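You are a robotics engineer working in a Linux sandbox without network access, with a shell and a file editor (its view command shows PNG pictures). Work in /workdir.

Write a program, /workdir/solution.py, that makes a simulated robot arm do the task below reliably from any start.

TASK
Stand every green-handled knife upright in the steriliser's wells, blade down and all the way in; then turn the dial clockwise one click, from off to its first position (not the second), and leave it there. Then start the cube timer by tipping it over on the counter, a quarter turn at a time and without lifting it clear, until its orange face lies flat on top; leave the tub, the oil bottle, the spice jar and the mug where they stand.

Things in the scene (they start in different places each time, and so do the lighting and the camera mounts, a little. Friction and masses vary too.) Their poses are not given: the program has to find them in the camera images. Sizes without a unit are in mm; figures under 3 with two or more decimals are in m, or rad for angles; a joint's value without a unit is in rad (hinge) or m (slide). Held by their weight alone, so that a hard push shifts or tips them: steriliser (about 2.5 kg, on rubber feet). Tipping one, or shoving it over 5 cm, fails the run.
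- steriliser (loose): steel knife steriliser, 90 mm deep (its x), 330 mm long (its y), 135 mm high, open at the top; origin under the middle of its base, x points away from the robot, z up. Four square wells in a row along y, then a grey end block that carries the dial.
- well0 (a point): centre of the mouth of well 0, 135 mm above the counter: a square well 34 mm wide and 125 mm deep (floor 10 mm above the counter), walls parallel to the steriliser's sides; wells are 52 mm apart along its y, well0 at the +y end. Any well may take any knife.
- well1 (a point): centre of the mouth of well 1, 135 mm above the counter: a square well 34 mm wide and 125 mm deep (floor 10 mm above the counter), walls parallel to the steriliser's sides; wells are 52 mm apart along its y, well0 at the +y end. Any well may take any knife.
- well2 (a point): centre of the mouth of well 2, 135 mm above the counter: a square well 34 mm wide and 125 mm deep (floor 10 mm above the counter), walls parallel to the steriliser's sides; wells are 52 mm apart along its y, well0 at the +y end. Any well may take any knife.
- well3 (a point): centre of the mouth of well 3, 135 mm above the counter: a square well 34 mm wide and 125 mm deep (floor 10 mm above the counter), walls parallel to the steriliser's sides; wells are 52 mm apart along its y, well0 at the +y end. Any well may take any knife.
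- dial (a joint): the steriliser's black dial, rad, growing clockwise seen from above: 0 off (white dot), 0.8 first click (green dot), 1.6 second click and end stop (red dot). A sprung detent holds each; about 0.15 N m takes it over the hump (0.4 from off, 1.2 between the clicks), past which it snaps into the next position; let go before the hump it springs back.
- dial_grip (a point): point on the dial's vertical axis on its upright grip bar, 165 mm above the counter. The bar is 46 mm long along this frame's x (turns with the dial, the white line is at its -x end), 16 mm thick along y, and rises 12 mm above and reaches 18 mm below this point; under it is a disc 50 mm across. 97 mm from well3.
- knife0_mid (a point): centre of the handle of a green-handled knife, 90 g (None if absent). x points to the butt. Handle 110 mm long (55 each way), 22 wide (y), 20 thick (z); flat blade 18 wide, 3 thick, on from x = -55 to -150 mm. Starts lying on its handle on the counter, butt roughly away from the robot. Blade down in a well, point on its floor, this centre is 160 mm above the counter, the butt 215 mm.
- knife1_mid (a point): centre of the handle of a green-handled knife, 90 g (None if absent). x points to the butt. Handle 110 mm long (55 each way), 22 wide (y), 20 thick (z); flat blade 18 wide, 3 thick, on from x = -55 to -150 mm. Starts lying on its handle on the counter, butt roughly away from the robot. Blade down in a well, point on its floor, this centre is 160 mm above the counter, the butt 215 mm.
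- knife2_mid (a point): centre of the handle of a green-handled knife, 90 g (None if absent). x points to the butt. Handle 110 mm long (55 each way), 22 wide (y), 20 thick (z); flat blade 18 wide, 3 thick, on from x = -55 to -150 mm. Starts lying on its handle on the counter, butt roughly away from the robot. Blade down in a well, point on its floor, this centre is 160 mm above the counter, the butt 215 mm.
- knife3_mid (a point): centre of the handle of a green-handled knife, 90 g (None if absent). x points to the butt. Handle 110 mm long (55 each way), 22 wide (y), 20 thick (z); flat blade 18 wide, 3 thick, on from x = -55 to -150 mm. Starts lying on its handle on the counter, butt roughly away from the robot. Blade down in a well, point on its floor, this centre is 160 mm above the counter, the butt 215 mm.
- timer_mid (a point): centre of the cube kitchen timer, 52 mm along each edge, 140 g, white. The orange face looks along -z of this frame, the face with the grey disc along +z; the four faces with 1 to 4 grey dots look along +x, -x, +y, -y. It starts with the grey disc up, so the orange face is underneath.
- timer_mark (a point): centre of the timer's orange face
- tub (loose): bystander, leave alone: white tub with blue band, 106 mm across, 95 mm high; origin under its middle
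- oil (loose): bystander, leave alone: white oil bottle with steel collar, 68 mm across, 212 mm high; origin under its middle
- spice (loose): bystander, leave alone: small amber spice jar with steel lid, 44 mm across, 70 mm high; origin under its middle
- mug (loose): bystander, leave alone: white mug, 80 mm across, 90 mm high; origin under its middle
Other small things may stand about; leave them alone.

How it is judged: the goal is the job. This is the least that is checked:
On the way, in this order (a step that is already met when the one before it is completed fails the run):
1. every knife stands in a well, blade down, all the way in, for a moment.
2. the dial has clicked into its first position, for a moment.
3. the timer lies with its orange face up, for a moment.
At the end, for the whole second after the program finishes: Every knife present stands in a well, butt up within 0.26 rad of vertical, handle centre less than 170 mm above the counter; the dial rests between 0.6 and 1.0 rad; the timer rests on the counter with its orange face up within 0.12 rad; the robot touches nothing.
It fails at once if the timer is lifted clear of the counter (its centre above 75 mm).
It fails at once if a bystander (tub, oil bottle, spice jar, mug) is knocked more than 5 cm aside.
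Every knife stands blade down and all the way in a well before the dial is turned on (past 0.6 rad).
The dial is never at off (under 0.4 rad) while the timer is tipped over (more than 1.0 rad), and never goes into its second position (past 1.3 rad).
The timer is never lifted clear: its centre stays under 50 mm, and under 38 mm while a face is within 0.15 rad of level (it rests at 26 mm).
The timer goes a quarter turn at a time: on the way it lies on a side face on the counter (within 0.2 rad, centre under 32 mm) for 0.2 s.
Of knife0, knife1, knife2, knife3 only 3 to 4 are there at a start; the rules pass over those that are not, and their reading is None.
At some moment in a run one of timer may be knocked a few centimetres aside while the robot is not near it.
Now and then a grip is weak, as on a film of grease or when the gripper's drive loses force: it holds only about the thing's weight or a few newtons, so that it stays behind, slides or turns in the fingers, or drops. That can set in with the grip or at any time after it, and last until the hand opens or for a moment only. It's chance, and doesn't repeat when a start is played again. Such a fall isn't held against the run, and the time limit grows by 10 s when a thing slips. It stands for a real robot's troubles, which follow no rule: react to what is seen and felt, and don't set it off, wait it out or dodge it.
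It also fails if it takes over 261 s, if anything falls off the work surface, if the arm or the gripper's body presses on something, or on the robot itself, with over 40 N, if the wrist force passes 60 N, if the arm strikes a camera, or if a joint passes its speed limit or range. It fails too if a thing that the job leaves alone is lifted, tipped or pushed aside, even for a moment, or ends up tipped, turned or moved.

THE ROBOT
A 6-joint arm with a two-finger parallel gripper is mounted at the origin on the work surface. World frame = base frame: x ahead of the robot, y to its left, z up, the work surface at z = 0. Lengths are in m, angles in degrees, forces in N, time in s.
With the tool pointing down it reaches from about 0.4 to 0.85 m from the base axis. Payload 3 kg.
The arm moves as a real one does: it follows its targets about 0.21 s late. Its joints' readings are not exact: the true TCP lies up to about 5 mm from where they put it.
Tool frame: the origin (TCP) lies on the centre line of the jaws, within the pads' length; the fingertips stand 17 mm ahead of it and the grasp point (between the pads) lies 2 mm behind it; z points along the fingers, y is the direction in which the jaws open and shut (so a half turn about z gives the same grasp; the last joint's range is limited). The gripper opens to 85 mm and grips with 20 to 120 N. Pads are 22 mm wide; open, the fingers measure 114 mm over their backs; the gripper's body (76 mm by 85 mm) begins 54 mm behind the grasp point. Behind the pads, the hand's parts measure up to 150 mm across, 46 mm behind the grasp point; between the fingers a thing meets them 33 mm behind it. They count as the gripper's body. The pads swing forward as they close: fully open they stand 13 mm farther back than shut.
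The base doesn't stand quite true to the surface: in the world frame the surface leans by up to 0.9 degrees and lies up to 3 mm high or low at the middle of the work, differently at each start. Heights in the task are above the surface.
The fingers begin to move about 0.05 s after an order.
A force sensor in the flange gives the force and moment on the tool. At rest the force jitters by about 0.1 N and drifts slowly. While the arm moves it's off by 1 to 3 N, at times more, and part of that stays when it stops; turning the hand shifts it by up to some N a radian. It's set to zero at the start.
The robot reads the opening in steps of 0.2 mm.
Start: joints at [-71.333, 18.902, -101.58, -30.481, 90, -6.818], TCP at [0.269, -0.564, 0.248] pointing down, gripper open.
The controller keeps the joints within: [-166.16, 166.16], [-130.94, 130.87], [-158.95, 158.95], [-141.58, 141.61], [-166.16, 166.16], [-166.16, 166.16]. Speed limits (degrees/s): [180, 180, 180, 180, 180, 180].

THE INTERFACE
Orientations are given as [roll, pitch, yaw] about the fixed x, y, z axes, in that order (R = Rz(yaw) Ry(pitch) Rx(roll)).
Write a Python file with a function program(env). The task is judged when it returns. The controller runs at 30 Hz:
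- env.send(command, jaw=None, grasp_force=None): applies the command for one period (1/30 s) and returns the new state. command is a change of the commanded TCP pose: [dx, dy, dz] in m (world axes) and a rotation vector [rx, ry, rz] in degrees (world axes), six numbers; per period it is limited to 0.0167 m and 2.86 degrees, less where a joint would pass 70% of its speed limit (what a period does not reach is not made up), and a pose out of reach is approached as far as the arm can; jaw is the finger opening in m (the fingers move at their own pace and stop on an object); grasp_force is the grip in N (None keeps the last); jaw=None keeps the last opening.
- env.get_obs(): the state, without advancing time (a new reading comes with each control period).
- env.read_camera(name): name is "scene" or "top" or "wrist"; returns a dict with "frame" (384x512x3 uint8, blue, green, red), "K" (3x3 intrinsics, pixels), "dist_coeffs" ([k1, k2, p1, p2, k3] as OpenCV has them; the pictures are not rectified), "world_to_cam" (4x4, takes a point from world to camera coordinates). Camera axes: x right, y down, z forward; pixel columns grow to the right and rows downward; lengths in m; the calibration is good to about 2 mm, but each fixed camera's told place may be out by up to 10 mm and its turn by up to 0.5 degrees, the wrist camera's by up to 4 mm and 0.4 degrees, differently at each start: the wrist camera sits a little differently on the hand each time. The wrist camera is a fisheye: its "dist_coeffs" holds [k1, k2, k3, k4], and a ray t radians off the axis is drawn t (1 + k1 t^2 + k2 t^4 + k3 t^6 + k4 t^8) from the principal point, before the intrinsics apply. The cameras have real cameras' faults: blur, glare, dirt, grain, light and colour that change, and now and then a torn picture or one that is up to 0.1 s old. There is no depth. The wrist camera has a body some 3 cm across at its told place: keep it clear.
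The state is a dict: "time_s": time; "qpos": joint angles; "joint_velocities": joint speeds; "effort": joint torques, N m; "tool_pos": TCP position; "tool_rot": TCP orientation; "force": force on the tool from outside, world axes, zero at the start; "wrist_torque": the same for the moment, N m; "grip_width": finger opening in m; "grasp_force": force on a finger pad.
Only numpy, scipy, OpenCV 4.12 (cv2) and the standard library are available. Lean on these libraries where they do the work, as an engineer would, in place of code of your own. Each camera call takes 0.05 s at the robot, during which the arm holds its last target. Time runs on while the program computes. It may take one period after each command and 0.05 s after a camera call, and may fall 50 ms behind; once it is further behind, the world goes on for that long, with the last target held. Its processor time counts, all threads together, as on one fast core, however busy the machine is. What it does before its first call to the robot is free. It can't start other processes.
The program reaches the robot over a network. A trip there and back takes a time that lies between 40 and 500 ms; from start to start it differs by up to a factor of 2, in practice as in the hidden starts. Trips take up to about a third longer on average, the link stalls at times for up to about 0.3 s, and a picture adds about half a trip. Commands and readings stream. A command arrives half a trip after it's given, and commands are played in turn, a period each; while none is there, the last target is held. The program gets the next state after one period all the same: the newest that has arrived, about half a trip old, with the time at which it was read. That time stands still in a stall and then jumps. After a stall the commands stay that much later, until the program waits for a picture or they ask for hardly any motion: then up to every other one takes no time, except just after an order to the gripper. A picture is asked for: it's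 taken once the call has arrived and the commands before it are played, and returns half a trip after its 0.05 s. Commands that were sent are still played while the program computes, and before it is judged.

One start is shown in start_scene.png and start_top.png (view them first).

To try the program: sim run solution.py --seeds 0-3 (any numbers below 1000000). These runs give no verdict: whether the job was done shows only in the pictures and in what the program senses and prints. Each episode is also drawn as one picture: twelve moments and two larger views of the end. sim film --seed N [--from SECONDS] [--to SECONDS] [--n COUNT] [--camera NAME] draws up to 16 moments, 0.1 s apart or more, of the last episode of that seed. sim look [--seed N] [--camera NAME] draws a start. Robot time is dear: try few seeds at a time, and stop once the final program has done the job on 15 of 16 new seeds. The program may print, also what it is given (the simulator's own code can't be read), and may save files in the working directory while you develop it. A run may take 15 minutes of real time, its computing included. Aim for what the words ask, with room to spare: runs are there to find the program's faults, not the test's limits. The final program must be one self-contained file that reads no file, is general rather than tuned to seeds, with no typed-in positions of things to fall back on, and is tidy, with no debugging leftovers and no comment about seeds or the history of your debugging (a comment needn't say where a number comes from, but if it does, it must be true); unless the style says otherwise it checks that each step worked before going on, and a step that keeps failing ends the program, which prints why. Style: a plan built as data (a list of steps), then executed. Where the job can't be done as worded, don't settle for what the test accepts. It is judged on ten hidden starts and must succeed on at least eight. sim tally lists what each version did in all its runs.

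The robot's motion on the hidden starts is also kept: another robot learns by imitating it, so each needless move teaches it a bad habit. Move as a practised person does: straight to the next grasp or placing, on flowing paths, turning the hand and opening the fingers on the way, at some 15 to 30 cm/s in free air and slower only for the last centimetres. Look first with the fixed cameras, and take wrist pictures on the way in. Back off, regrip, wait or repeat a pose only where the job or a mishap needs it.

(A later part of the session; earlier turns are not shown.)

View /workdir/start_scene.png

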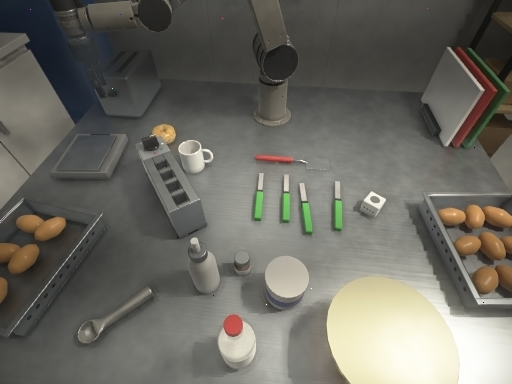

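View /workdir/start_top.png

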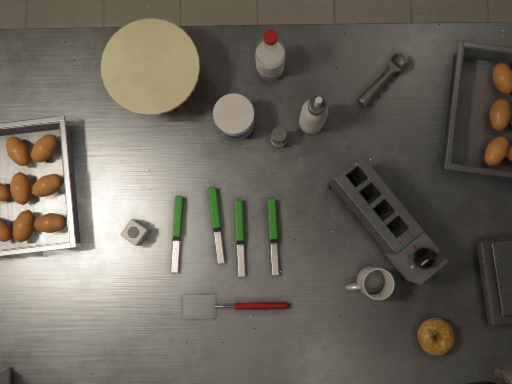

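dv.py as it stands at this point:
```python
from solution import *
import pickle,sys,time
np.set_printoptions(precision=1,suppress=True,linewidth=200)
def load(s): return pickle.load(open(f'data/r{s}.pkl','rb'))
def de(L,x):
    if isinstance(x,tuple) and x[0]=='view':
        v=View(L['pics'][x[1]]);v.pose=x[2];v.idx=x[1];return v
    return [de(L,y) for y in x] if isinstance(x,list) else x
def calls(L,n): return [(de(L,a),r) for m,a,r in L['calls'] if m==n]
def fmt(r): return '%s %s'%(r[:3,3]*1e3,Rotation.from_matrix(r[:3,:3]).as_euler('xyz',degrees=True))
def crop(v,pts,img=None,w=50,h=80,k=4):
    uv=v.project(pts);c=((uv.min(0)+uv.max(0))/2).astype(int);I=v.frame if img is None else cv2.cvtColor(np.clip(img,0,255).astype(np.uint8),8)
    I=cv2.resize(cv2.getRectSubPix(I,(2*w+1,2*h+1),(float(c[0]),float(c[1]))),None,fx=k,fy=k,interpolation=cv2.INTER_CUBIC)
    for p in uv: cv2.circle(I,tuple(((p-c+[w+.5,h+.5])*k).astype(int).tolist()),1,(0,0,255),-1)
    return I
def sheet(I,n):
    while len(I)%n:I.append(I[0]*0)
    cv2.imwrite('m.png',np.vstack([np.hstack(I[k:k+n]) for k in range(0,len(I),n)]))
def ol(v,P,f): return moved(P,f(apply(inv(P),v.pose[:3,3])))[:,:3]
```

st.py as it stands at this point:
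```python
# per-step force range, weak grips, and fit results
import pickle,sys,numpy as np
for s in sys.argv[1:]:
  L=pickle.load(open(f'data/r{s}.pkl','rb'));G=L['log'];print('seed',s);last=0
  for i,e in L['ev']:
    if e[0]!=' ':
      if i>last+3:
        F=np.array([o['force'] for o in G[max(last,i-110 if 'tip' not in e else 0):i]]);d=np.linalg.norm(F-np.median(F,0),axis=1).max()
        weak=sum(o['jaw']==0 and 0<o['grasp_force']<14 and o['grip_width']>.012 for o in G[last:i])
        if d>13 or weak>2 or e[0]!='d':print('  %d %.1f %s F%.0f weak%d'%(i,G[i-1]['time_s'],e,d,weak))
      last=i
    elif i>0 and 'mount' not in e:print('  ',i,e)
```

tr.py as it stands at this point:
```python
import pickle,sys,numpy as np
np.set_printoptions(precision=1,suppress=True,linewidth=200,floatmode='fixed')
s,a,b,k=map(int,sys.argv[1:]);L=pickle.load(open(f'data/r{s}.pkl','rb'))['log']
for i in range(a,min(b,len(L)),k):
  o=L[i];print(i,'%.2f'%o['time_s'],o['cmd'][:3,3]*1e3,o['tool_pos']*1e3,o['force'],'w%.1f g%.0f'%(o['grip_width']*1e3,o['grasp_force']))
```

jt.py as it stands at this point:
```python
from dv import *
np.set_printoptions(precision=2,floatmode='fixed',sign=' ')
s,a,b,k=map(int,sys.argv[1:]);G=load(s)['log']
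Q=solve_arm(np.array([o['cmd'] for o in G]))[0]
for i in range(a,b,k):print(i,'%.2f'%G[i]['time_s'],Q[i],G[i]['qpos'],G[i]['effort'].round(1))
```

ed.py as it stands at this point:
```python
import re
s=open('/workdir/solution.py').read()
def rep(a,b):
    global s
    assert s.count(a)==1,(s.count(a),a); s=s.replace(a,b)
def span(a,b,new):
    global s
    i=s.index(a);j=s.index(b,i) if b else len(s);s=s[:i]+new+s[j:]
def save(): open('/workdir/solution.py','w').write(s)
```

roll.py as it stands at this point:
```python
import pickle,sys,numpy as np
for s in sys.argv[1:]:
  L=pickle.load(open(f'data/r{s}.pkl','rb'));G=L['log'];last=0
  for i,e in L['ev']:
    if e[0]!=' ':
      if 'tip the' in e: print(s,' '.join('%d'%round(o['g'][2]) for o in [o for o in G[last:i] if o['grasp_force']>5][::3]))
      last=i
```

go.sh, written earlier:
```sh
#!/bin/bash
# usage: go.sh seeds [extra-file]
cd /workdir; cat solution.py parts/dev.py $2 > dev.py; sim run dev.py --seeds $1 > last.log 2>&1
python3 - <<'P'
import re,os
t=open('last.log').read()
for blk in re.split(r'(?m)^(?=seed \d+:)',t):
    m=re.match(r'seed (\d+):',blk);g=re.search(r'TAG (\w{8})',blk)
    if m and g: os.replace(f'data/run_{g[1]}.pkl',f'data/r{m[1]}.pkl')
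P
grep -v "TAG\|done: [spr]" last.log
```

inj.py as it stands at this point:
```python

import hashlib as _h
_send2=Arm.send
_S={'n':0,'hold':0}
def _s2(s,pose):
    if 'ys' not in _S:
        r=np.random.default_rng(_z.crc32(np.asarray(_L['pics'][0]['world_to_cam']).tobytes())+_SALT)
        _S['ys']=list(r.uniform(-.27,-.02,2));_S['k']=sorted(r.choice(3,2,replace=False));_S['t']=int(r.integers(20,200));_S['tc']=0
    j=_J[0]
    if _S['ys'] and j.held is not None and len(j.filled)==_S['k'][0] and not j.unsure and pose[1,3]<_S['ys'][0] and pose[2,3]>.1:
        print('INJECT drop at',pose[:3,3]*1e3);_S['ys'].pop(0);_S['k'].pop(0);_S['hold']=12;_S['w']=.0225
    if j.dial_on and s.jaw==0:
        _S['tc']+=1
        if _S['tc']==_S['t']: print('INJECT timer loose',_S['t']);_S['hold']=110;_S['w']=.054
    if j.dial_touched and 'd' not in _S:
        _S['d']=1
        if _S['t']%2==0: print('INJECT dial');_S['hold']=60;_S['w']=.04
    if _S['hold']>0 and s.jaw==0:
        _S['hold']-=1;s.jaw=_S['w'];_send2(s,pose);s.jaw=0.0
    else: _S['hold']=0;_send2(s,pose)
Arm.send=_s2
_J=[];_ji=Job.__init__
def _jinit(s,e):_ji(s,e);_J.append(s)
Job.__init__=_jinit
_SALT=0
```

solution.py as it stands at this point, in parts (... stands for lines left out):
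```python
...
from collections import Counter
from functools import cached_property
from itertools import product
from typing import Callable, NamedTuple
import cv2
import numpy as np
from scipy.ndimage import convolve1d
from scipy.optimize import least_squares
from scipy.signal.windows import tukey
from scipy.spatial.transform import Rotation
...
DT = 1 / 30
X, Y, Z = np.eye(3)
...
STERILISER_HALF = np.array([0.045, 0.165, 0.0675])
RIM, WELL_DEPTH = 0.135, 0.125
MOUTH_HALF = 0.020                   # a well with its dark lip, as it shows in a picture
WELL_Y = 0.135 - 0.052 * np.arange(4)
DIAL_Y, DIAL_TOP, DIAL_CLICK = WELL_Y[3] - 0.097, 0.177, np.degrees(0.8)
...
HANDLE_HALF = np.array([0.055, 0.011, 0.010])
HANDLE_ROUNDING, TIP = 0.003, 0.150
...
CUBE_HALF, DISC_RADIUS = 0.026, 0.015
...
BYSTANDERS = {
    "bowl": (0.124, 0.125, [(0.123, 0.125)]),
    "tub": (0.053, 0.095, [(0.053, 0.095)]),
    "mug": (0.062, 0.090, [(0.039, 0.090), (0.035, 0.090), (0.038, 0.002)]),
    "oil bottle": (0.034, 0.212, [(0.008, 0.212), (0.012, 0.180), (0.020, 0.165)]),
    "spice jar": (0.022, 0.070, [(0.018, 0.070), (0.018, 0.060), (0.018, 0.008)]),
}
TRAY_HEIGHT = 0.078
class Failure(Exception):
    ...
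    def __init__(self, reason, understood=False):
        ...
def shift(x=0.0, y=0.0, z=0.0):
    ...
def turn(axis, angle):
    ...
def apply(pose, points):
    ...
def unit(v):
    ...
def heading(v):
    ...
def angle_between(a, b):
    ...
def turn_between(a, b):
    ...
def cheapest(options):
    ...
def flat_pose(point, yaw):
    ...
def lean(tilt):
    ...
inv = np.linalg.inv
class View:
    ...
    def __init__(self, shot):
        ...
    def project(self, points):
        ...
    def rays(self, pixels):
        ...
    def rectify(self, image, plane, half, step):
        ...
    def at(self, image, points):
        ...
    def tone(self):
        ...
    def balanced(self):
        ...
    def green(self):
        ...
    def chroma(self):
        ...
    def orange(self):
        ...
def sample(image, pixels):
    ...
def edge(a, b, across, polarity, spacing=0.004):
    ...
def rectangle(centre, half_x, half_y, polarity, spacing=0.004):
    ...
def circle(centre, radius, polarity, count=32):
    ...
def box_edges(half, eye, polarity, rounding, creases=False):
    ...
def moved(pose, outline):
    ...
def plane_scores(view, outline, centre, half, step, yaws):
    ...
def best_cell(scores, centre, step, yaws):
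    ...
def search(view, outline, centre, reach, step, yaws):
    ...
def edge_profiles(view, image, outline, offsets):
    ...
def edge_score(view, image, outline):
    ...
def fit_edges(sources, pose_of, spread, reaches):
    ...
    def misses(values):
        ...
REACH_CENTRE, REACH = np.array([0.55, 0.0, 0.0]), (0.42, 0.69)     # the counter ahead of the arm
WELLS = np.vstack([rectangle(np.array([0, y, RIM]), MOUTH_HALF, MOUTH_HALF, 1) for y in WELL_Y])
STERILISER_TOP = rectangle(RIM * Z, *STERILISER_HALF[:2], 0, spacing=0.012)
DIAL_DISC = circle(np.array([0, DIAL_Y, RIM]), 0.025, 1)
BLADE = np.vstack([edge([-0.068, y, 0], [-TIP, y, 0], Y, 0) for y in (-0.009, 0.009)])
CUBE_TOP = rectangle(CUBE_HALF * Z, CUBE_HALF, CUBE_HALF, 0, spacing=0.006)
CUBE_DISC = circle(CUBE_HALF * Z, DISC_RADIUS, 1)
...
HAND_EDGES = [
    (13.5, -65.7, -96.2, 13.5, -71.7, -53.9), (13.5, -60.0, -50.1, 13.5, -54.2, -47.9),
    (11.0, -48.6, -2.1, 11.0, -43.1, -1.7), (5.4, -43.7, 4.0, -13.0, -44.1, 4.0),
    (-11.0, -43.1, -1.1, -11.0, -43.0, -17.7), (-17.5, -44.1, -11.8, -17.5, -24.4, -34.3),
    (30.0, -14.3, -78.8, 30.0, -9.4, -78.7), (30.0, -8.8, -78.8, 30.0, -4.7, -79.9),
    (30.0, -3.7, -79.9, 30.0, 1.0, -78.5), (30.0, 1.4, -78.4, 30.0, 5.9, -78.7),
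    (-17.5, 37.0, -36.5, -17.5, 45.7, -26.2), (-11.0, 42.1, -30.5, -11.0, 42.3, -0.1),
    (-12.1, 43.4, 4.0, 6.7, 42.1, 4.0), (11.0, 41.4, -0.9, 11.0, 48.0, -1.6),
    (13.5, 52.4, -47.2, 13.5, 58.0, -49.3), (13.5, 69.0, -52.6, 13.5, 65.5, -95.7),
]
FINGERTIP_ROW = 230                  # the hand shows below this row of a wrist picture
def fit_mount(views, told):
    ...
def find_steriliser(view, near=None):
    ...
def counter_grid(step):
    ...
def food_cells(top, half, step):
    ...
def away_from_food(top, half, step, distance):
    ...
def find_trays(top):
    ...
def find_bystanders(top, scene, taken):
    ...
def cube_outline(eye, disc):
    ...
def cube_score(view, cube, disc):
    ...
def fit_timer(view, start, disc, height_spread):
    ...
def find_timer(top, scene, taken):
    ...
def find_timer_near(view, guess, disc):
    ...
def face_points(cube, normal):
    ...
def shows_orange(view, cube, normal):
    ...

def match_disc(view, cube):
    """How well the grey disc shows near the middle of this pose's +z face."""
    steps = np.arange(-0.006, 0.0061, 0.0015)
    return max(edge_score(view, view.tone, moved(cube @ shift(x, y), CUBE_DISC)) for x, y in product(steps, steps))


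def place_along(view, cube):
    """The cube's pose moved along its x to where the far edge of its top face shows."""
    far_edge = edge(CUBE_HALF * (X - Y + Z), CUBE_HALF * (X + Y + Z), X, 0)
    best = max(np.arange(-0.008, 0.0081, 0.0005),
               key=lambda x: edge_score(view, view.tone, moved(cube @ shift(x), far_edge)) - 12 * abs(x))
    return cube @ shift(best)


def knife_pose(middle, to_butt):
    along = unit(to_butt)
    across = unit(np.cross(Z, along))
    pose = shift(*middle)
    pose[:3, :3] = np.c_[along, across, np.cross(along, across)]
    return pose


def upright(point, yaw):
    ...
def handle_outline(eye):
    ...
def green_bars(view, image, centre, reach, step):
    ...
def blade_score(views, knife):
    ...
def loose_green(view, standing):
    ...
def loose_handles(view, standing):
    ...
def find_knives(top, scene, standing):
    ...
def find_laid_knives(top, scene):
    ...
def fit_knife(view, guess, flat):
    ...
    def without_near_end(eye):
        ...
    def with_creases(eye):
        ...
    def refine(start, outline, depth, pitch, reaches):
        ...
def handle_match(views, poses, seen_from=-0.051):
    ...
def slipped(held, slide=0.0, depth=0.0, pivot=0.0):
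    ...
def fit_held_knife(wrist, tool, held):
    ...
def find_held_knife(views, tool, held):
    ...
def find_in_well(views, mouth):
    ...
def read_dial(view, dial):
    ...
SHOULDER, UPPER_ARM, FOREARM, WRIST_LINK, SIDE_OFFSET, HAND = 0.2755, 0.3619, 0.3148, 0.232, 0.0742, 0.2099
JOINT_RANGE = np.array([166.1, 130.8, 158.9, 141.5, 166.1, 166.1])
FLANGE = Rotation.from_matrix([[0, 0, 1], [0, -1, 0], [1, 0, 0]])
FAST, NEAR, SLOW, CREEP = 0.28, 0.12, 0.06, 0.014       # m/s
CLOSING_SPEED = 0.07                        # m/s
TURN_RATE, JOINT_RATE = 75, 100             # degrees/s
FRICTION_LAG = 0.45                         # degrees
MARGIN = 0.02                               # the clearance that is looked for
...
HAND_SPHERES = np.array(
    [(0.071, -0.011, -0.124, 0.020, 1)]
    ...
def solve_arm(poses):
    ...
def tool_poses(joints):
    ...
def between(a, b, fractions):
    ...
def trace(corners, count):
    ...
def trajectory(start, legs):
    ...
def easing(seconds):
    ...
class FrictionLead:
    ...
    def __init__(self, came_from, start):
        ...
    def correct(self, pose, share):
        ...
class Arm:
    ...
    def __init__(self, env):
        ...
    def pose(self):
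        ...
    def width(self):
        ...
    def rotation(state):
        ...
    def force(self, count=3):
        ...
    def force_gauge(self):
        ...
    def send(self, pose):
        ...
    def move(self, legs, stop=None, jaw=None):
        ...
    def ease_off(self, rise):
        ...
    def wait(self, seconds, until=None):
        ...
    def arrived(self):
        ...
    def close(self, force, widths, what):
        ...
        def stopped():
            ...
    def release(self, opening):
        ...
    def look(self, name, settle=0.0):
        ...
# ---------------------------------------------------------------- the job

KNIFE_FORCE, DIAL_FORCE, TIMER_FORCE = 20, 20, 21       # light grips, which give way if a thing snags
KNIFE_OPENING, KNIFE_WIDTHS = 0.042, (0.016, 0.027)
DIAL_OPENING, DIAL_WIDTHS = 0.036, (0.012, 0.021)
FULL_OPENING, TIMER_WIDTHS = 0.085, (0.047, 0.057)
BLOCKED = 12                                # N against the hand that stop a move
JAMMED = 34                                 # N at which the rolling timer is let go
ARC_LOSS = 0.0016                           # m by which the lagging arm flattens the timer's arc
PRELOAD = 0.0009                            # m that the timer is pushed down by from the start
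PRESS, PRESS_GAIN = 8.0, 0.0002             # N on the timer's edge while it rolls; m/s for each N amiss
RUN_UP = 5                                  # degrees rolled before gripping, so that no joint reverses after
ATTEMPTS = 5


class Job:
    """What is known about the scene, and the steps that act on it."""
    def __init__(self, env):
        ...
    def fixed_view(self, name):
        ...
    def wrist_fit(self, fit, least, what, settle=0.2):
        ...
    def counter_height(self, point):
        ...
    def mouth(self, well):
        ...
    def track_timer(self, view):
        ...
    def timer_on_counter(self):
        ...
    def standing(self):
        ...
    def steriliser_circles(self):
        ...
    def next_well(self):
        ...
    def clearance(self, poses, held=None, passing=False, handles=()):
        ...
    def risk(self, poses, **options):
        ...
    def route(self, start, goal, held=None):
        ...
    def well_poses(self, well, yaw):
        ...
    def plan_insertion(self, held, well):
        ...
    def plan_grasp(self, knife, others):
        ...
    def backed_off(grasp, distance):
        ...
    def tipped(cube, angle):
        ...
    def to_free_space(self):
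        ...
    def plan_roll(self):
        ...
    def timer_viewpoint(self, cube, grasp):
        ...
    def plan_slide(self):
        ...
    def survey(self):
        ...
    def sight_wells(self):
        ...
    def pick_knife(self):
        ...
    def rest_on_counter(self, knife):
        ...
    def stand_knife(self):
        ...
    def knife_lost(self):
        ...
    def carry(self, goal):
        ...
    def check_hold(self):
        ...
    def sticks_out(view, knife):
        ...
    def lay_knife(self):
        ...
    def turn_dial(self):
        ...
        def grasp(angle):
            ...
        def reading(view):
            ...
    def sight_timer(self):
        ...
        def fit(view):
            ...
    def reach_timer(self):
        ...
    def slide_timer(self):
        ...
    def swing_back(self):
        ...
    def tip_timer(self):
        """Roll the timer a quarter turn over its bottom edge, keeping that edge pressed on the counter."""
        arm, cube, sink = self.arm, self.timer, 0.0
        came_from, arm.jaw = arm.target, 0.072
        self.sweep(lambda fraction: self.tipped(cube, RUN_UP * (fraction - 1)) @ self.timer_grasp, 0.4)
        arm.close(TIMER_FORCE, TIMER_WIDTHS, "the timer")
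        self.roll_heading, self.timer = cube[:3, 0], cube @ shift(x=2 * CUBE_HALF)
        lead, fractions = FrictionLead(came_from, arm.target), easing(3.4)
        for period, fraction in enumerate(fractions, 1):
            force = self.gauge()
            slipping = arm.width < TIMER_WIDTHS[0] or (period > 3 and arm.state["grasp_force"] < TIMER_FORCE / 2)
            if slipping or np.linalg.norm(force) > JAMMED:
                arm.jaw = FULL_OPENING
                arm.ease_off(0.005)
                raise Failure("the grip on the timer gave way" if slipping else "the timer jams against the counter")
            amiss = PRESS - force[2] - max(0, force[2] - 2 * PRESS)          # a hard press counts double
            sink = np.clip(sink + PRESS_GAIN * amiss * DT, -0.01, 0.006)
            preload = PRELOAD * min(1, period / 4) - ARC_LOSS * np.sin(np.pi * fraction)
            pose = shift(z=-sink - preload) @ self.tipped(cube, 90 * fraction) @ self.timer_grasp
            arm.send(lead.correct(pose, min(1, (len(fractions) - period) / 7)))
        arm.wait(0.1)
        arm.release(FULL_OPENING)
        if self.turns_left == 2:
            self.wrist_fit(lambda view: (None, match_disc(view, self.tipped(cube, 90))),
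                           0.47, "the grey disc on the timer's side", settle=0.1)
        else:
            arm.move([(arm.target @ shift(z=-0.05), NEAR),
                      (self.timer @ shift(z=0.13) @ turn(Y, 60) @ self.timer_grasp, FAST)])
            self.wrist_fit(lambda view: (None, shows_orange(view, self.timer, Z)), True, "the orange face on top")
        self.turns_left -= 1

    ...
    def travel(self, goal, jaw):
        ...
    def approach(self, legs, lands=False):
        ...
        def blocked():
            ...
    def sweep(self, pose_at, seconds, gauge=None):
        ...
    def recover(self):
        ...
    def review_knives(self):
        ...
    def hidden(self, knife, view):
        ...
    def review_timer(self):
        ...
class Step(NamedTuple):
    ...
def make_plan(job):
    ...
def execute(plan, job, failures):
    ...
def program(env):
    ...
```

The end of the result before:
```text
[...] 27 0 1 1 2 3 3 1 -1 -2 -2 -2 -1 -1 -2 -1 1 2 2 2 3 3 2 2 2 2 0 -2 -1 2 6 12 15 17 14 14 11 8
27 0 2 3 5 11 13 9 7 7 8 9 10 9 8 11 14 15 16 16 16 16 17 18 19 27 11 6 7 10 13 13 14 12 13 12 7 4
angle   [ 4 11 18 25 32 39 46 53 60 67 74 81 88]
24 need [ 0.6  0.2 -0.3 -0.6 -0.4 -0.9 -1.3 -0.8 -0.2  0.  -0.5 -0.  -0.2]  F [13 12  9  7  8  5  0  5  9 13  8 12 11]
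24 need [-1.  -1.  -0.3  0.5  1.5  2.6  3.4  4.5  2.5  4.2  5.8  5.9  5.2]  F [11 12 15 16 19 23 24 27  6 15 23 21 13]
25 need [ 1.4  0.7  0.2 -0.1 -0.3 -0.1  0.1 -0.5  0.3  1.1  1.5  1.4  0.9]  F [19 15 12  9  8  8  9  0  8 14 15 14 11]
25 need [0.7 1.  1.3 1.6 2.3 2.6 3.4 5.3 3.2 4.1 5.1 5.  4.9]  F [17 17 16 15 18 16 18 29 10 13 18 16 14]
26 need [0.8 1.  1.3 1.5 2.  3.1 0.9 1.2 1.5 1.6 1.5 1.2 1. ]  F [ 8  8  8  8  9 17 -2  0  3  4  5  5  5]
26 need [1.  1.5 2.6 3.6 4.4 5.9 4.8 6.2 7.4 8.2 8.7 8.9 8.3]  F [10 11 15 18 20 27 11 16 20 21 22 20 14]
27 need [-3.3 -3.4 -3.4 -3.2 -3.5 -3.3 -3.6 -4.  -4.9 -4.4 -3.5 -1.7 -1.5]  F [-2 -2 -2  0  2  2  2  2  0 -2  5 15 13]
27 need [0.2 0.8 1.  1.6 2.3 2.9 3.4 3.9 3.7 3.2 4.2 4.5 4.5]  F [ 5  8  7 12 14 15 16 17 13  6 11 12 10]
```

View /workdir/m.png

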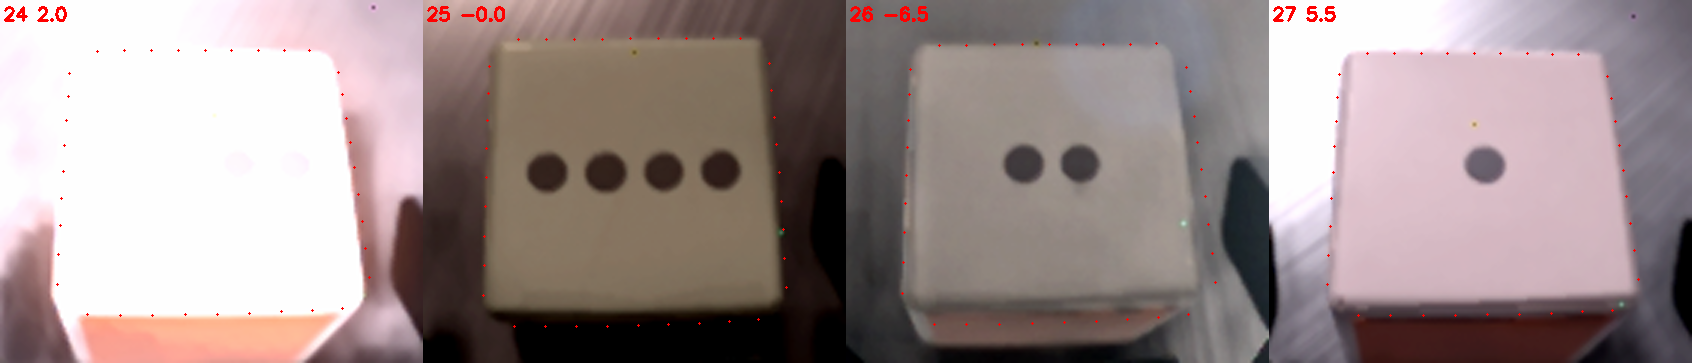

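```bash
cd /workdir && cat > t14.py <<'E'
from dv import *
for s in sys.argv[1:]:
    L=load(s)
    for (v,c),r in calls(L,'place_along'):
        print(s,(inv(c)@r)[0,3]*1e3,'cube z',c[2,3]*1e3,'eye',apply(inv(c),v.pose[:3,3])*1e3)
        for h in (.001,.005):
            p,sh=fit_timer(v,r,False,h);print('   ',fmt(inv(c)@p),sh)
    (v,g,d),r=calls(L,'find_timer_near')[-1]
    print('   first',fmt(inv(r[0])@fit_timer(v,r[0],True,.01)[0]),r[0][2,3]-g[2,3])
E
python3 t14.py 24 25 26 27; python3 st.py 27 | tail -8; python3 tr.py 27 1200 1330 4; python3 jt.py 27 1190 1260 4
```

```text
24 2.0000000000000293 cube z 29.749333611215334 eye [-54.5   9.8 138.6]
    [2.  0.8 0.7] [ 0.   0.  -0.7] 0.6309523809523809
    [1.9 0.9 1.5] [ 0.   0.  -0.3] 0.6666666666666666
   first [0.3 0.8 2.1] [0.  0.  0.3] 2.3418966762885768e-05
25 -5.551115123125783e-14 cube z 26.6272131924299 eye [-24.2   9.9 149.4]
    [ 2.1  0.  -1.1] [ 0.   0.  -1.4] 0.8690476190476191
    [ 2.1 -0.1 -2.5] [ 0.   0.  -1.4] 0.9166666666666666
   first [-0.1 -1.3 -3.7] [ 0.   0.  -0.3] -0.0008105248463312759
26 -6.49999999999995 cube z 26.670490579604834 eye [-49.8  13.7 142.1]
    [-4.   0.8 -2.5] [0. 0. 0.] 0.8690476190476191
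    [-3.7  0.9 -3.8] [ 0.   0.  -0.5] 0.9285714285714286
   first [-1.7  0.2 -3.9] [ 0.   0.  -0.5] -0.0012781305551586644
27 5.500000000000088 cube z 30.08860715338099 eye [-52.3  12.4 138.2]
    [6.5 0.  0.4] [ 0.   0.  -0.2] 0.8571428571428571
    [6.4 0.1 0.6] [ 0.   0.  -0.1] 0.8571428571428571
   first [ 0.2 -0.5 -0.9] [0.  0.  0.6] 3.058529737053062e-05
   921    fit_held_knife #14 [-1.7 -0.  -0. ] [ 0.  -0.2 -0. ] 1.00
   1042    find_timer_near #17 [495.8 368.8  26. ] [ 0.   0.  49.7] 1.00
   1136    read_dial #18 45.00 9.16
   1247    find_timer_near #19 [500.8 369.   30.1] [ 0.   0.  48.6] 0.95
   1436    match_disc #20 0.68
  1436 51.3 done: tip the timer onto its side F17 weak0
   1499    place_along #21 [543.9 331.   30.1] [  0.    0.  -41.4]
  1679 59.6 done: tip the timer orange face up F21 weak0
1200 43.30 [444.1  98.5 158.9] [444.1  22.5 170.1] [ 0.8 -0.5 -0.4] w85.0 g0
1204 43.43 [444.6 135.4 153.5] [441.8  58.7 162.1] [-1.1 -2.1  1.4] w85.0 g0
1208 43.57 [445.1 172.4 148.1] [442.9  95.1 156.9] [0.5 0.3 0.5] w85.0 g0
1212 43.70 [445.7 209.3 142.8] [444.0 131.7 151.7] [0.7 1.1 1.1] w85.0 g0
1216 43.83 [446.2 246.3 137.4] [445.2 168.3 146.5] [0.4 0.2 3.4] w85.0 g0
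1220 43.97 [446.7 283.2 132.0] [446.4 205.0 141.3] [ 0.3 -0.8  2.2] w85.0 g0
1224 44.10 [447.3 320.2 126.7] [447.5 241.8 136.1] [ 0.3 -0.8  0.6] w85.0 g0
1228 44.23 [447.8 357.1 121.3] [448.7 278.7 130.9] [1.3 0.9 1.4] w85.0 g0
1232 44.37 [448.3 390.1 116.5] [449.9 315.7 125.6] [ 0.9 -0.7  2.3] w85.0 g0
1236 44.50 [448.5 406.7 114.1] [450.9 351.6 120.4] [-1.0  1.7  2.4] w85.0 g0
1240 44.63 [448.6 408.8 113.8] [451.0 380.0 116.1] [0.3 2.3 3.6] w85.0 g0
1244 44.77 [448.6 408.8 113.8] [450.6 396.3 114.5] [0.1 2.7 3.3] w85.0 g0
1248 45.02 [448.6 408.8 113.8] [449.0 406.6 114.1] [-0.3  1.3  2.9] w85.0 g0
1252 45.16 [448.7 408.8 113.3] [448.6 407.8 114.2] [0.2 1.2 2.8] w85.0 g0
1256 45.29 [450.9 407.8 107.9] [448.6 408.3 114.1] [-0.0  1.0  2.5] w85.0 g0
1260 45.42 [456.0 405.5  95.5] [448.9 408.7 112.2] [0.0 1.6 2.9] w85.0 g0
1264 45.56 [461.9 402.4  81.9] [449.9 409.7 105.2] [0.2 2.5 3.0] w85.0 g0
1268 45.69 [468.0 397.9  71.2] [454.8 407.3  93.7] [-1.3  1.4  4.4] w85.0 g0
1272 45.83 [474.1 392.5  62.2] [461.5 402.7  81.7] [-0.4  1.6  3.4] w85.0 g0
1276 45.96 [480.2 387.1  53.4] [468.1 397.6  71.3] [-0.4  2.2  2.8] w85.0 g0
1280 46.09 [486.3 381.8  44.7] [474.4 392.3  62.0] [0.1 2.6 4.0] w85.0 g0
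1284 46.23 [491.7 377.0  36.9] [480.5 387.0  53.2] [0.3 1.6 2.9] w85.0 g0
1288 46.36 [494.3 374.8  33.3] [486.5 381.7  44.7] [0.4 2.3 4.0] w85.0 g0
1292 46.49 [494.6 374.5  32.9] [491.2 377.3  38.3] [0.8 1.9 3.5] w85.0 g0
1296 46.62 [494.6 374.5  32.9] [493.5 375.1  35.1] [-0.4  1.9  3.6] w85.0 g0
1300 46.76 [495.3 373.8  34.0] [494.4 374.3  34.3] [-0.5  1.6  3.1] w77.3 g0
1304 46.89 [496.2 373.1  35.2] [494.8 373.8  32.2] [0.6 2.2 4.5] w72.0 g0
1308 47.02 [496.6 372.8  35.7] [496.7 374.5  33.7] [0.3 2.5 3.0] w72.0 g0
1312 47.16 [496.6 372.8  35.7] [497.5 373.9  36.4] [0.2 1.3 2.0] w67.6 g0
1316 47.29 [496.6 372.8  35.7] [497.2 373.2  36.8] [0.7 1.5 2.3] w58.3 g0
1320 47.42 [496.6 372.8  35.7] [497.1 373.1  37.0] [0.5 1.6 2.2] w52.1 g22
1324 47.56 [497.2 373.3  33.3] [496.8 372.8  36.7] [0.5 1.8 0.6] w51.8 g31
1328 47.69 [497.0 372.7  35.4] [496.7 372.7  36.6] [0.0 2.8 4.8] w51.8 g31
1190 42.97 [   2.22    6.79 -139.04  -53.24   66.06   79.36] [  -9.43    4.52 -137.80  -50.91   70.47   74.27] [ 19.80   9.50   1.40 -13.30  -2.00   1.60]
1194 43.10 [   7.95    8.65 -138.71  -54.05   63.74   82.03] [  -3.70    5.38 -138.45  -51.85   68.14   76.91] [ 19.90   8.50   1.80 -13.50  -2.10   1.50]
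1198 43.23 [  13.55   10.92 -137.89  -54.83   61.42   84.55] [   2.06    6.81 -138.60  -52.72   65.82   79.58] [ 20.00   8.60   4.30 -13.30  -2.10   1.40]
1202 43.37 [  18.94   13.56 -136.64  -55.64   59.09   86.85] [   7.75    8.68 -138.60  -53.54   63.50   82.20] [ 19.90   8.40  33.90 -13.40  -2.20   1.50]
1206 43.50 [  24.07   16.53 -135.00  -56.56   56.74   88.84] [  13.31   10.97 -137.93  -54.33   61.18   84.67] [ 19.60   7.50  32.40 -13.40  -2.10   1.40]
1210 43.63 [  28.89   19.78 -133.02  -57.66   54.36   90.44] [  18.65   13.61 -136.66  -55.18   58.85   86.92] [ 19.40   6.40  32.10 -13.60  -2.30   1.40]
1214 43.77 [  33.38   23.25 -130.68  -58.87   51.96   91.63] [  23.74   16.59 -135.02  -56.15   56.49   88.84] [ 19.30   5.20  31.80 -13.50  -2.40   1.40]
1218 43.90 [  37.52   26.90 -127.95  -60.06   49.56   92.41] [  28.52   19.83 -133.02  -57.25   54.11   90.40] [ 19.00   3.70  31.80 -13.60  -2.40   1.40]
1222 44.03 [  41.32   30.70 -124.85  -61.26   47.14   92.79] [  32.97   23.30 -130.64  -58.42   51.72   91.55] [ 18.80   2.00  31.60 -13.60  -2.40   1.30]
1226 44.17 [  44.79   34.66 -121.39  -62.55   44.69   92.74] [  37.09   26.95 -127.89  -59.62   49.32   92.30] [ 18.50   0.10  31.50 -13.70  -2.50   1.20]
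1230 44.30 [  47.90   38.72 -117.64  -63.97   42.27   92.23] [  40.87   30.77 -124.77  -60.85   46.89   92.64] [ 18.30  -1.60  31.50 -13.80  -2.40   1.30]
1234 44.43 [  49.95   41.77 -114.70  -65.12   40.54   91.56] [  44.31   34.73 -121.31  -62.18   44.46   92.66] [ 17.50  -4.70  31.30 -13.80  -2.50   0.30]
1238 44.57 [  50.53   42.69 -113.80  -65.48   40.02   91.31] [  47.17   38.44 -117.91  -63.50   42.26   92.48] [ 15.70 -11.30  29.60 -13.50  -2.40  -1.20]
1242 44.70 [  50.55   42.72 -113.77  -65.49   40.01   91.30] [  48.98   40.92 -115.56  -64.45   40.84   91.96] [ 15.10 -15.60  29.00 -13.60  -2.30  -1.30]
1246 44.83 [  50.55   42.72 -113.77  -65.49   40.01   91.30] [  49.90   42.05 -114.43  -65.04   40.22   91.61] [ 15.00 -15.60  28.60 -13.20  -2.40  -1.30]
1250 45.09 [  50.55   42.72 -113.77  -65.50   40.01   91.30] [  50.45   42.56 -113.91  -65.35   39.97   91.40] [ 15.50 -15.00  28.90 -13.20  -2.30  -1.30]
1254 45.23 [  50.46   43.11 -113.67  -65.81   40.01   91.26] [  50.52   42.60 -113.86  -65.40   39.95   91.37] [ 15.60 -14.70  29.00 -13.20  -2.30  -1.30]
1258 45.36 [  50.08   44.74 -113.23  -67.12   40.01   91.12] [  50.53   42.74 -113.80  -65.52   39.94   91.34] [ 12.50 -12.30  28.90 -13.70  -2.30  -1.30]
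```

```bash
cd /workdir && python3 tr.py 27 1316 1436 3; python3 - <<'E'
from dv import *
G=load(27)['log']
for i in range(1316,1436,6):print(i,G[i]['wrist_torque']*10,G[i]['g'])
E
sim film --seed 27 --from 47.2 --to 51.2 --n 12 --camera wrist
```

```text
1316 47.29 [496.6 372.8  35.7] [497.2 373.2  36.8] [0.7 1.5 2.3] w58.3 g0
1319 47.39 [496.6 372.8  35.7] [497.1 373.0  37.0] [0.2 1.9 2.0] w52.1 g22
1322 47.49 [496.6 372.8  33.9] [497.1 373.1  37.0] [0.7 2.1 3.0] w52.1 g23
1325 47.59 [497.4 373.5  33.2] [496.7 372.7  36.6] [0.8 2.7 4.4] w51.8 g31
1328 47.69 [497.0 372.7  35.4] [496.7 372.7  36.6] [0.0 2.8 4.8] w51.8 g31
1331 47.79 [497.2 372.2  35.3] [496.7 372.7  36.3] [-0.1  2.3  5.0] w51.8 g32
1334 47.89 [497.9 371.6  36.2] [496.8 372.5  35.3] [0.0 2.5 4.8] w51.8 g32
1337 47.99 [498.8 370.7  37.3] [497.0 372.2  34.6] [1.3 2.8 1.7] w51.8 g31
1340 48.09 [500.1 369.6  38.6] [497.5 371.6  35.3] [0.1 2.6 1.3] w51.8 g31
1343 48.19 [501.6 368.3  40.0] [498.4 370.7  36.4] [0.6 2.0 0.2] w51.8 g31
1346 48.29 [503.4 366.8  41.4] [499.5 369.7  37.6] [-0.5  1.9 -0.2] w51.8 g31
1349 48.39 [505.2 365.2  42.7] [501.0 368.5  38.8] [0.1 1.0 0.1] w51.8 g31
1352 48.49 [507.0 363.5  43.8] [502.6 367.1  40.2] [0.1 0.9 0.3] w51.8 g31
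1355 48.59 [511.4 363.6  47.1] [504.4 365.6  41.5] [0.2 1.6 0.2] w51.8 g31
1358 48.69 [514.0 362.2  48.4] [506.4 364.2  42.9] [-0.6  2.5  0.0] w51.8 g31
1361 48.79 [516.0 360.4  49.0] [508.3 362.6  43.9] [-0.6  2.4  0.6] w51.8 g31
1364 48.89 [518.1 358.6  49.5] [509.6 360.5  44.4] [-0.6  2.8  1.7] w51.8 g32
1367 48.99 [520.2 356.7  49.7] [511.4 358.7  44.9] [-1.4  2.9  2.4] w51.8 g32
1370 49.09 [522.3 354.9  49.9] [513.5 357.1  45.6] [-1.0  1.6  3.6] w51.8 g32
1373 49.19 [524.4 353.0  49.8] [515.6 355.4  46.1] [-1.6  2.2  3.5] w51.8 g32
1376 49.29 [526.5 351.1  49.5] [517.7 353.7  46.3] [-1.4  3.8  4.3] w51.8 g32
1379 49.39 [528.6 349.2  49.1] [519.7 351.9  46.3] [-1.8  2.4  2.4] w51.8 g32
1382 49.49 [530.7 347.4  48.4] [521.8 350.0  46.1] [-1.4  1.9  2.9] w51.8 g32
1385 49.59 [532.5 345.5  47.0] [523.8 348.2  45.7] [-1.6  1.7  2.5] w51.8 g32
1388 49.69 [533.0 343.1  41.7] [525.8 346.4  45.2] [-2.3  1.4  2.2] w51.8 g32
1391 49.79 [534.9 341.4  40.5] [527.8 344.7  44.0] [-0.3  2.1  1.3] w51.8 g32
1394 49.89 [536.8 339.7  39.1] [529.7 343.0  43.3] [-1.4  2.6 -1.4] w51.8 g32
1397 49.99 [538.6 338.1  37.5] [531.9 341.3  43.4] [-1.1  2.8 -1.9] w51.8 g31
1400 50.09 [540.3 336.5  35.7] [533.8 339.6  42.1] [-2.2  3.1 -1.1] w51.8 g31
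1403 50.19 [541.9 335.0  33.9] [535.8 338.3  40.8] [-2.1  2.5  3.4] w51.8 g32
1406 50.29 [543.3 333.8  32.2] [537.9 337.1  39.7] [-4.0  1.9  7.5] w51.8 g32
1409 50.39 [544.3 332.8  30.9] [539.9 336.0  38.5] [-5.5  2.2 12.8] w51.8 g33
1412 50.49 [545.1 332.1  29.9] [541.6 335.0  37.4] [-5.0  2.4 14.9] w51.8 g33
1415 50.59 [545.6 331.7  29.4] [543.0 334.0  36.2] [-6.2  2.8 15.7] w51.8 g33
1418 50.69 [545.3 331.3  29.8] [543.9 333.1  35.2] [-5.2  3.7 13.9] w51.8 g33
1421 50.79 [544.6 331.1  30.7] [544.4 332.6  34.5] [-3.4  5.4 11.8] w51.8 g33
1424 50.89 [544.1 330.9  31.4] [544.6 332.1  34.5] [-1.4  5.5  9.3] w51.8 g32
1427 50.99 [544.1 330.9  31.4] [544.3 331.2  34.7] [0.6 4.7 6.6] w51.8 g32
1430 51.09 [544.1 330.9  31.4] [543.4 330.7  34.5] [-2.0  2.9 -2.0] w55.3 g0
1433 51.19 [544.1 330.9  31.4] [542.9 330.4  33.7] [-1.5  2.9 -1.5] w69.5 g0
1316 [3.1 3.1 0.5] [0.6 0.1 0.2]
1322 [3.7 1.3 1.4] [0.7 0.7 0.6]
1328 [3.5 0.8 1.3] [0.6 1.3 2.5]
1334 [3.4 0.2 1.5] [0.1 1.3 2.6]
1340 [4.4 4.  0.6] [ 0.3  1.1 -1.3]
1346 [4.3 4.2 0.5] [ 0.1  0.7 -2.1]
1352 [3.7 3.4 0.2] [ 0.1  0.4 -1.4]
1358 [3.4 3.  0.3] [-0.5  1.1 -1.6]
1364 [3.3 0.  0.8] [-0.3  1.6  0.6]
1370 [ 1.2  1.9 -0. ] [-0.7  0.7  2.4]
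1376 [1.1 2.  0.1] [-1.2  1.7  2.8]
1382 [0.1 1.6 0.1] [-1.4  0.6  2.5]
1388 [-0.6  0.6  0.3] [-1.3  0.2  2.1]
1394 [-0.3 -0.9  0. ] [-0.5  0.6  0.4]
1400 [-0.9 -1.9  0. ] [-1.2  1.5 -1.4]
1406 [4.8 9.  2.7] [-2.6  0.3  6.3]
1412 [11.5 17.2  3.2] [-4.7  0.3 15.3]
1418 [14.4 17.5  3.1] [-3.4  0.9 14.3]
1424 [10.   2.7 -2.4] [-0.8  3.8 10.8]
1430 [-2.7 -3.5 -0.2] [1.  1.7 4.8]
picture: /workdir/pics/part_3_27.png
```

```bash
cd /workdir && python3 - <<'E'
from ed import *
span('def place_along(','def knife_pose(','''def place_along(view, cube):
    """The cube's pose, moved along its x to where a close wrist picture shows it."""
    start = max((cube @ shift(x) for x in np.arange(-0.008, 0.0081, 0.001)),
                key=lambda pose: cube_score(view, pose, False))
    fitted, share = fit_timer(view, start, False, 0.004)
    return cube @ shift((inv(cube) @ fitted)[0, 3]) if share > 0.4 else cube


''')
span('            amiss = PRESS','            preload =','''            sink = np.clip(sink + np.interp(force[2], PRESSES, SINK_RATES) * DT, -0.01, 0.006)
''')
span('PRESS, PRESS_GAIN =','RUN_UP =','''PRESSES = (-2, 3, 8, 16, 36)                # N on the rolling timer's edge, and
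SINK_RATES = (0.0036, 0.001, 0, -0.0016, -0.0096)       # the m/s at which the hand then sinks
''')
rep('JAMMED = 34','JAMMED = 37')
save()
E
awk 'length>120{print FILENAME":"FNR}' solution.py; python3 -m pyflakes solution.py 2>&1 | head
cat > inj2.py <<'E'

_send2=Arm.send
_S={'hold':0,'tc':0}
def _s2(s,pose):
    if 't' not in _S:
        r=np.random.default_rng(_z.crc32(np.asarray(_L['pics'][0]['world_to_cam']).tobytes()))
        _S['t']=int(r.integers(8,55))+110*int(r.integers(2));_S['blind']=r.random()<.6;_S['len']=int(r.choice([25,110]))
    j=_J[0]
    if j.dial_on and s.jaw==0:
        _S['tc']+=1
        if _S['tc']==_S['t']: print('INJECT timer loose',_S);_S['hold']=_S['len']
    if _S['hold']>0 and s.jaw==0:
        _S['hold']-=1;s.jaw=.0535;_send2(s,pose);s.jaw=0.0;_S['last']=len(_L['log'])
    else: _S['hold']=0;_send2(s,pose)
    if _S['blind'] and len(_L['log'])-_S.get('last',-99)<12: s.state=dict(s.state,grasp_force=21)
Arm.send=_s2
_J=[];_ji=Job.__init__
def _jinit(s,e):_ji(s,e);_J.append(s)
Job.__init__=_jinit
E
./go.sh 28-32 inj2.py; python3 roll.py 28 29 30 31 32
```

```text
seed 28: ran (68.13 s, 0.89 s of it while the program computed)
  peaks (forces smoothed over 0.04 s; joint_speed as a share of its limit): {'wrist_N': 23.56, 'joint_speed': 0.55}
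     50.5 INJECT timer loose {'hold': 0, 'tc': 124, 't': 124, 'blind': True, 'len': 110}
     55.9 failed: tip the timer orange face up: the wrist camera cannot make out the orange face on top
     66.7 the job is done
seed 29: ran (102.54 s, 0.94 s of it while the program computed)
  peaks (forces smoothed over 0.04 s; joint_speed as a share of its limit): {'wrist_N': 45.92, 'joint_speed': 0.55}
     27.0 failed: stand knife 3 in a well: the knife slipped out of the fingers
     41.4 failed: stand knife 4 in a well: the knife slipped out of the fingers
     87.3 INJECT timer loose {'hold': 0, 'tc': 151, 't': 151, 'blind': True, 'len': 25}
     89.2 failed: tip the timer orange face up: the timer jams against the counter
    101.0 the job is done
seed 30: ran (64.04 s, 0.95 s of it while the program computed)
  peaks (forces smoothed over 0.04 s; joint_speed as a share of its limit): {'wrist_N': 29.06, 'joint_speed': 0.56}
     50.7 INJECT timer loose {'hold': 0, 'tc': 136, 't': 136, 'blind': False, 'len': 25}
     51.0 failed: tip the timer orange face up: the grip on the timer gave way
     62.6 the job is done
seed 31: ran (71.76 s, 0.92 s of it while the program computed)
  peaks (forces smoothed over 0.04 s; joint_speed as a share of its limit): {'wrist_N': 19.38, 'joint_speed': 0.55}
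     17.0 failed: stand knife 2 in a well: the knife slipped out of the fingers
     55.3 INJECT timer loose {'hold': 0, 'tc': 164, 't': 164, 'blind': True, 'len': 110}
     59.6 failed: tip the timer orange face up: the wrist camera cannot make out the orange face on top
     70.3 the job is done
seed 32: ran (74.87 s, 1.03 s of it while the program computed)
  peaks (forces smoothed over 0.04 s; joint_speed as a share of its limit): {'wrist_N': 40.84, 'joint_speed': 0.55}
     53.4 failed: tip the timer onto its side: the timer jams against the counter
     61.3 INJECT timer loose {'hold': 0, 'tc': 133, 't': 133, 'blind': False, 'len': 110}
     61.7 failed: tip the timer onto its side: the grip on the timer gave way
     73.4 the job is done
5 run
28 -1 -2 -2 -2 -2 2 14 10 10 10 9 8 6 5 4 4 4 10 4 -2 -3 -1 2 5 9 12 13 13 15 12 11 11 6 3 7 5 1
28 -2
28 -1 -3 -2 -2 -3 -1 8 13 10 9 9 9 7 7 6 6 6 8 11 2 1 3 6 8 12 14 17 22 13 11 13 14 13 12 9 4 3
29 -1 1 1 4 14 13 9 9 8 8 8 8 9 9 8 9 7 7 8 19 15 1 1 3 5 7 7 9 10 12 11 12 10 8 8 5 5
29 12 13 5 12 20 27 32 39 43
29 -1 -2 -3 -3 -1 14 14 9 9 10 10 10 12 12 12 13 13 14 17 26 12 5 6 8 11 13 14 15 16 17 17 16 16 14 13 7 2
30 0 0 1 2 8 14 12 12 11 12 13 11 8 11 11 11 10 9 9 9 9 10 10 23 14 1 1 1 4 6 8 9 10 9 7 3 1
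30 12
30 -1 0 1 3 9 14 11 11 11 12 11 8 9 12 12 11 11 12 12 11 11 12 25 17 2 3 4 5 7 9 9 9 10 9 8 2 1
31 1 -1 0 1 1 4 15 15 13 9 10 10 9 9 9 8 8 11 13 12 11 11 10 10 10 11 14 5 3 8 9 9 9 9 12 16 9
31 9 14 14
31 -1 0 3 5 10 17 9 8 8 8 9 10 10 9 9 12 13 14 14 14 15 14 13 14 14 19 11 6 9 11 11 12 12 11 10 8 6
32 0 -1 -1 -1 -1 1 2 2 0 -1 -1 -1 0 0 0 1 0 1 2 2 2 9 16 13 19 31 32 32 37 39
32 15
32 -1 -2 -2 -2 -3 -2 2 11 15 10 11 12 12 13 15 16 19 20 23 25 27 25 18 18 25 26 19 17 18 19 20 19 18 14 14 9 6
```

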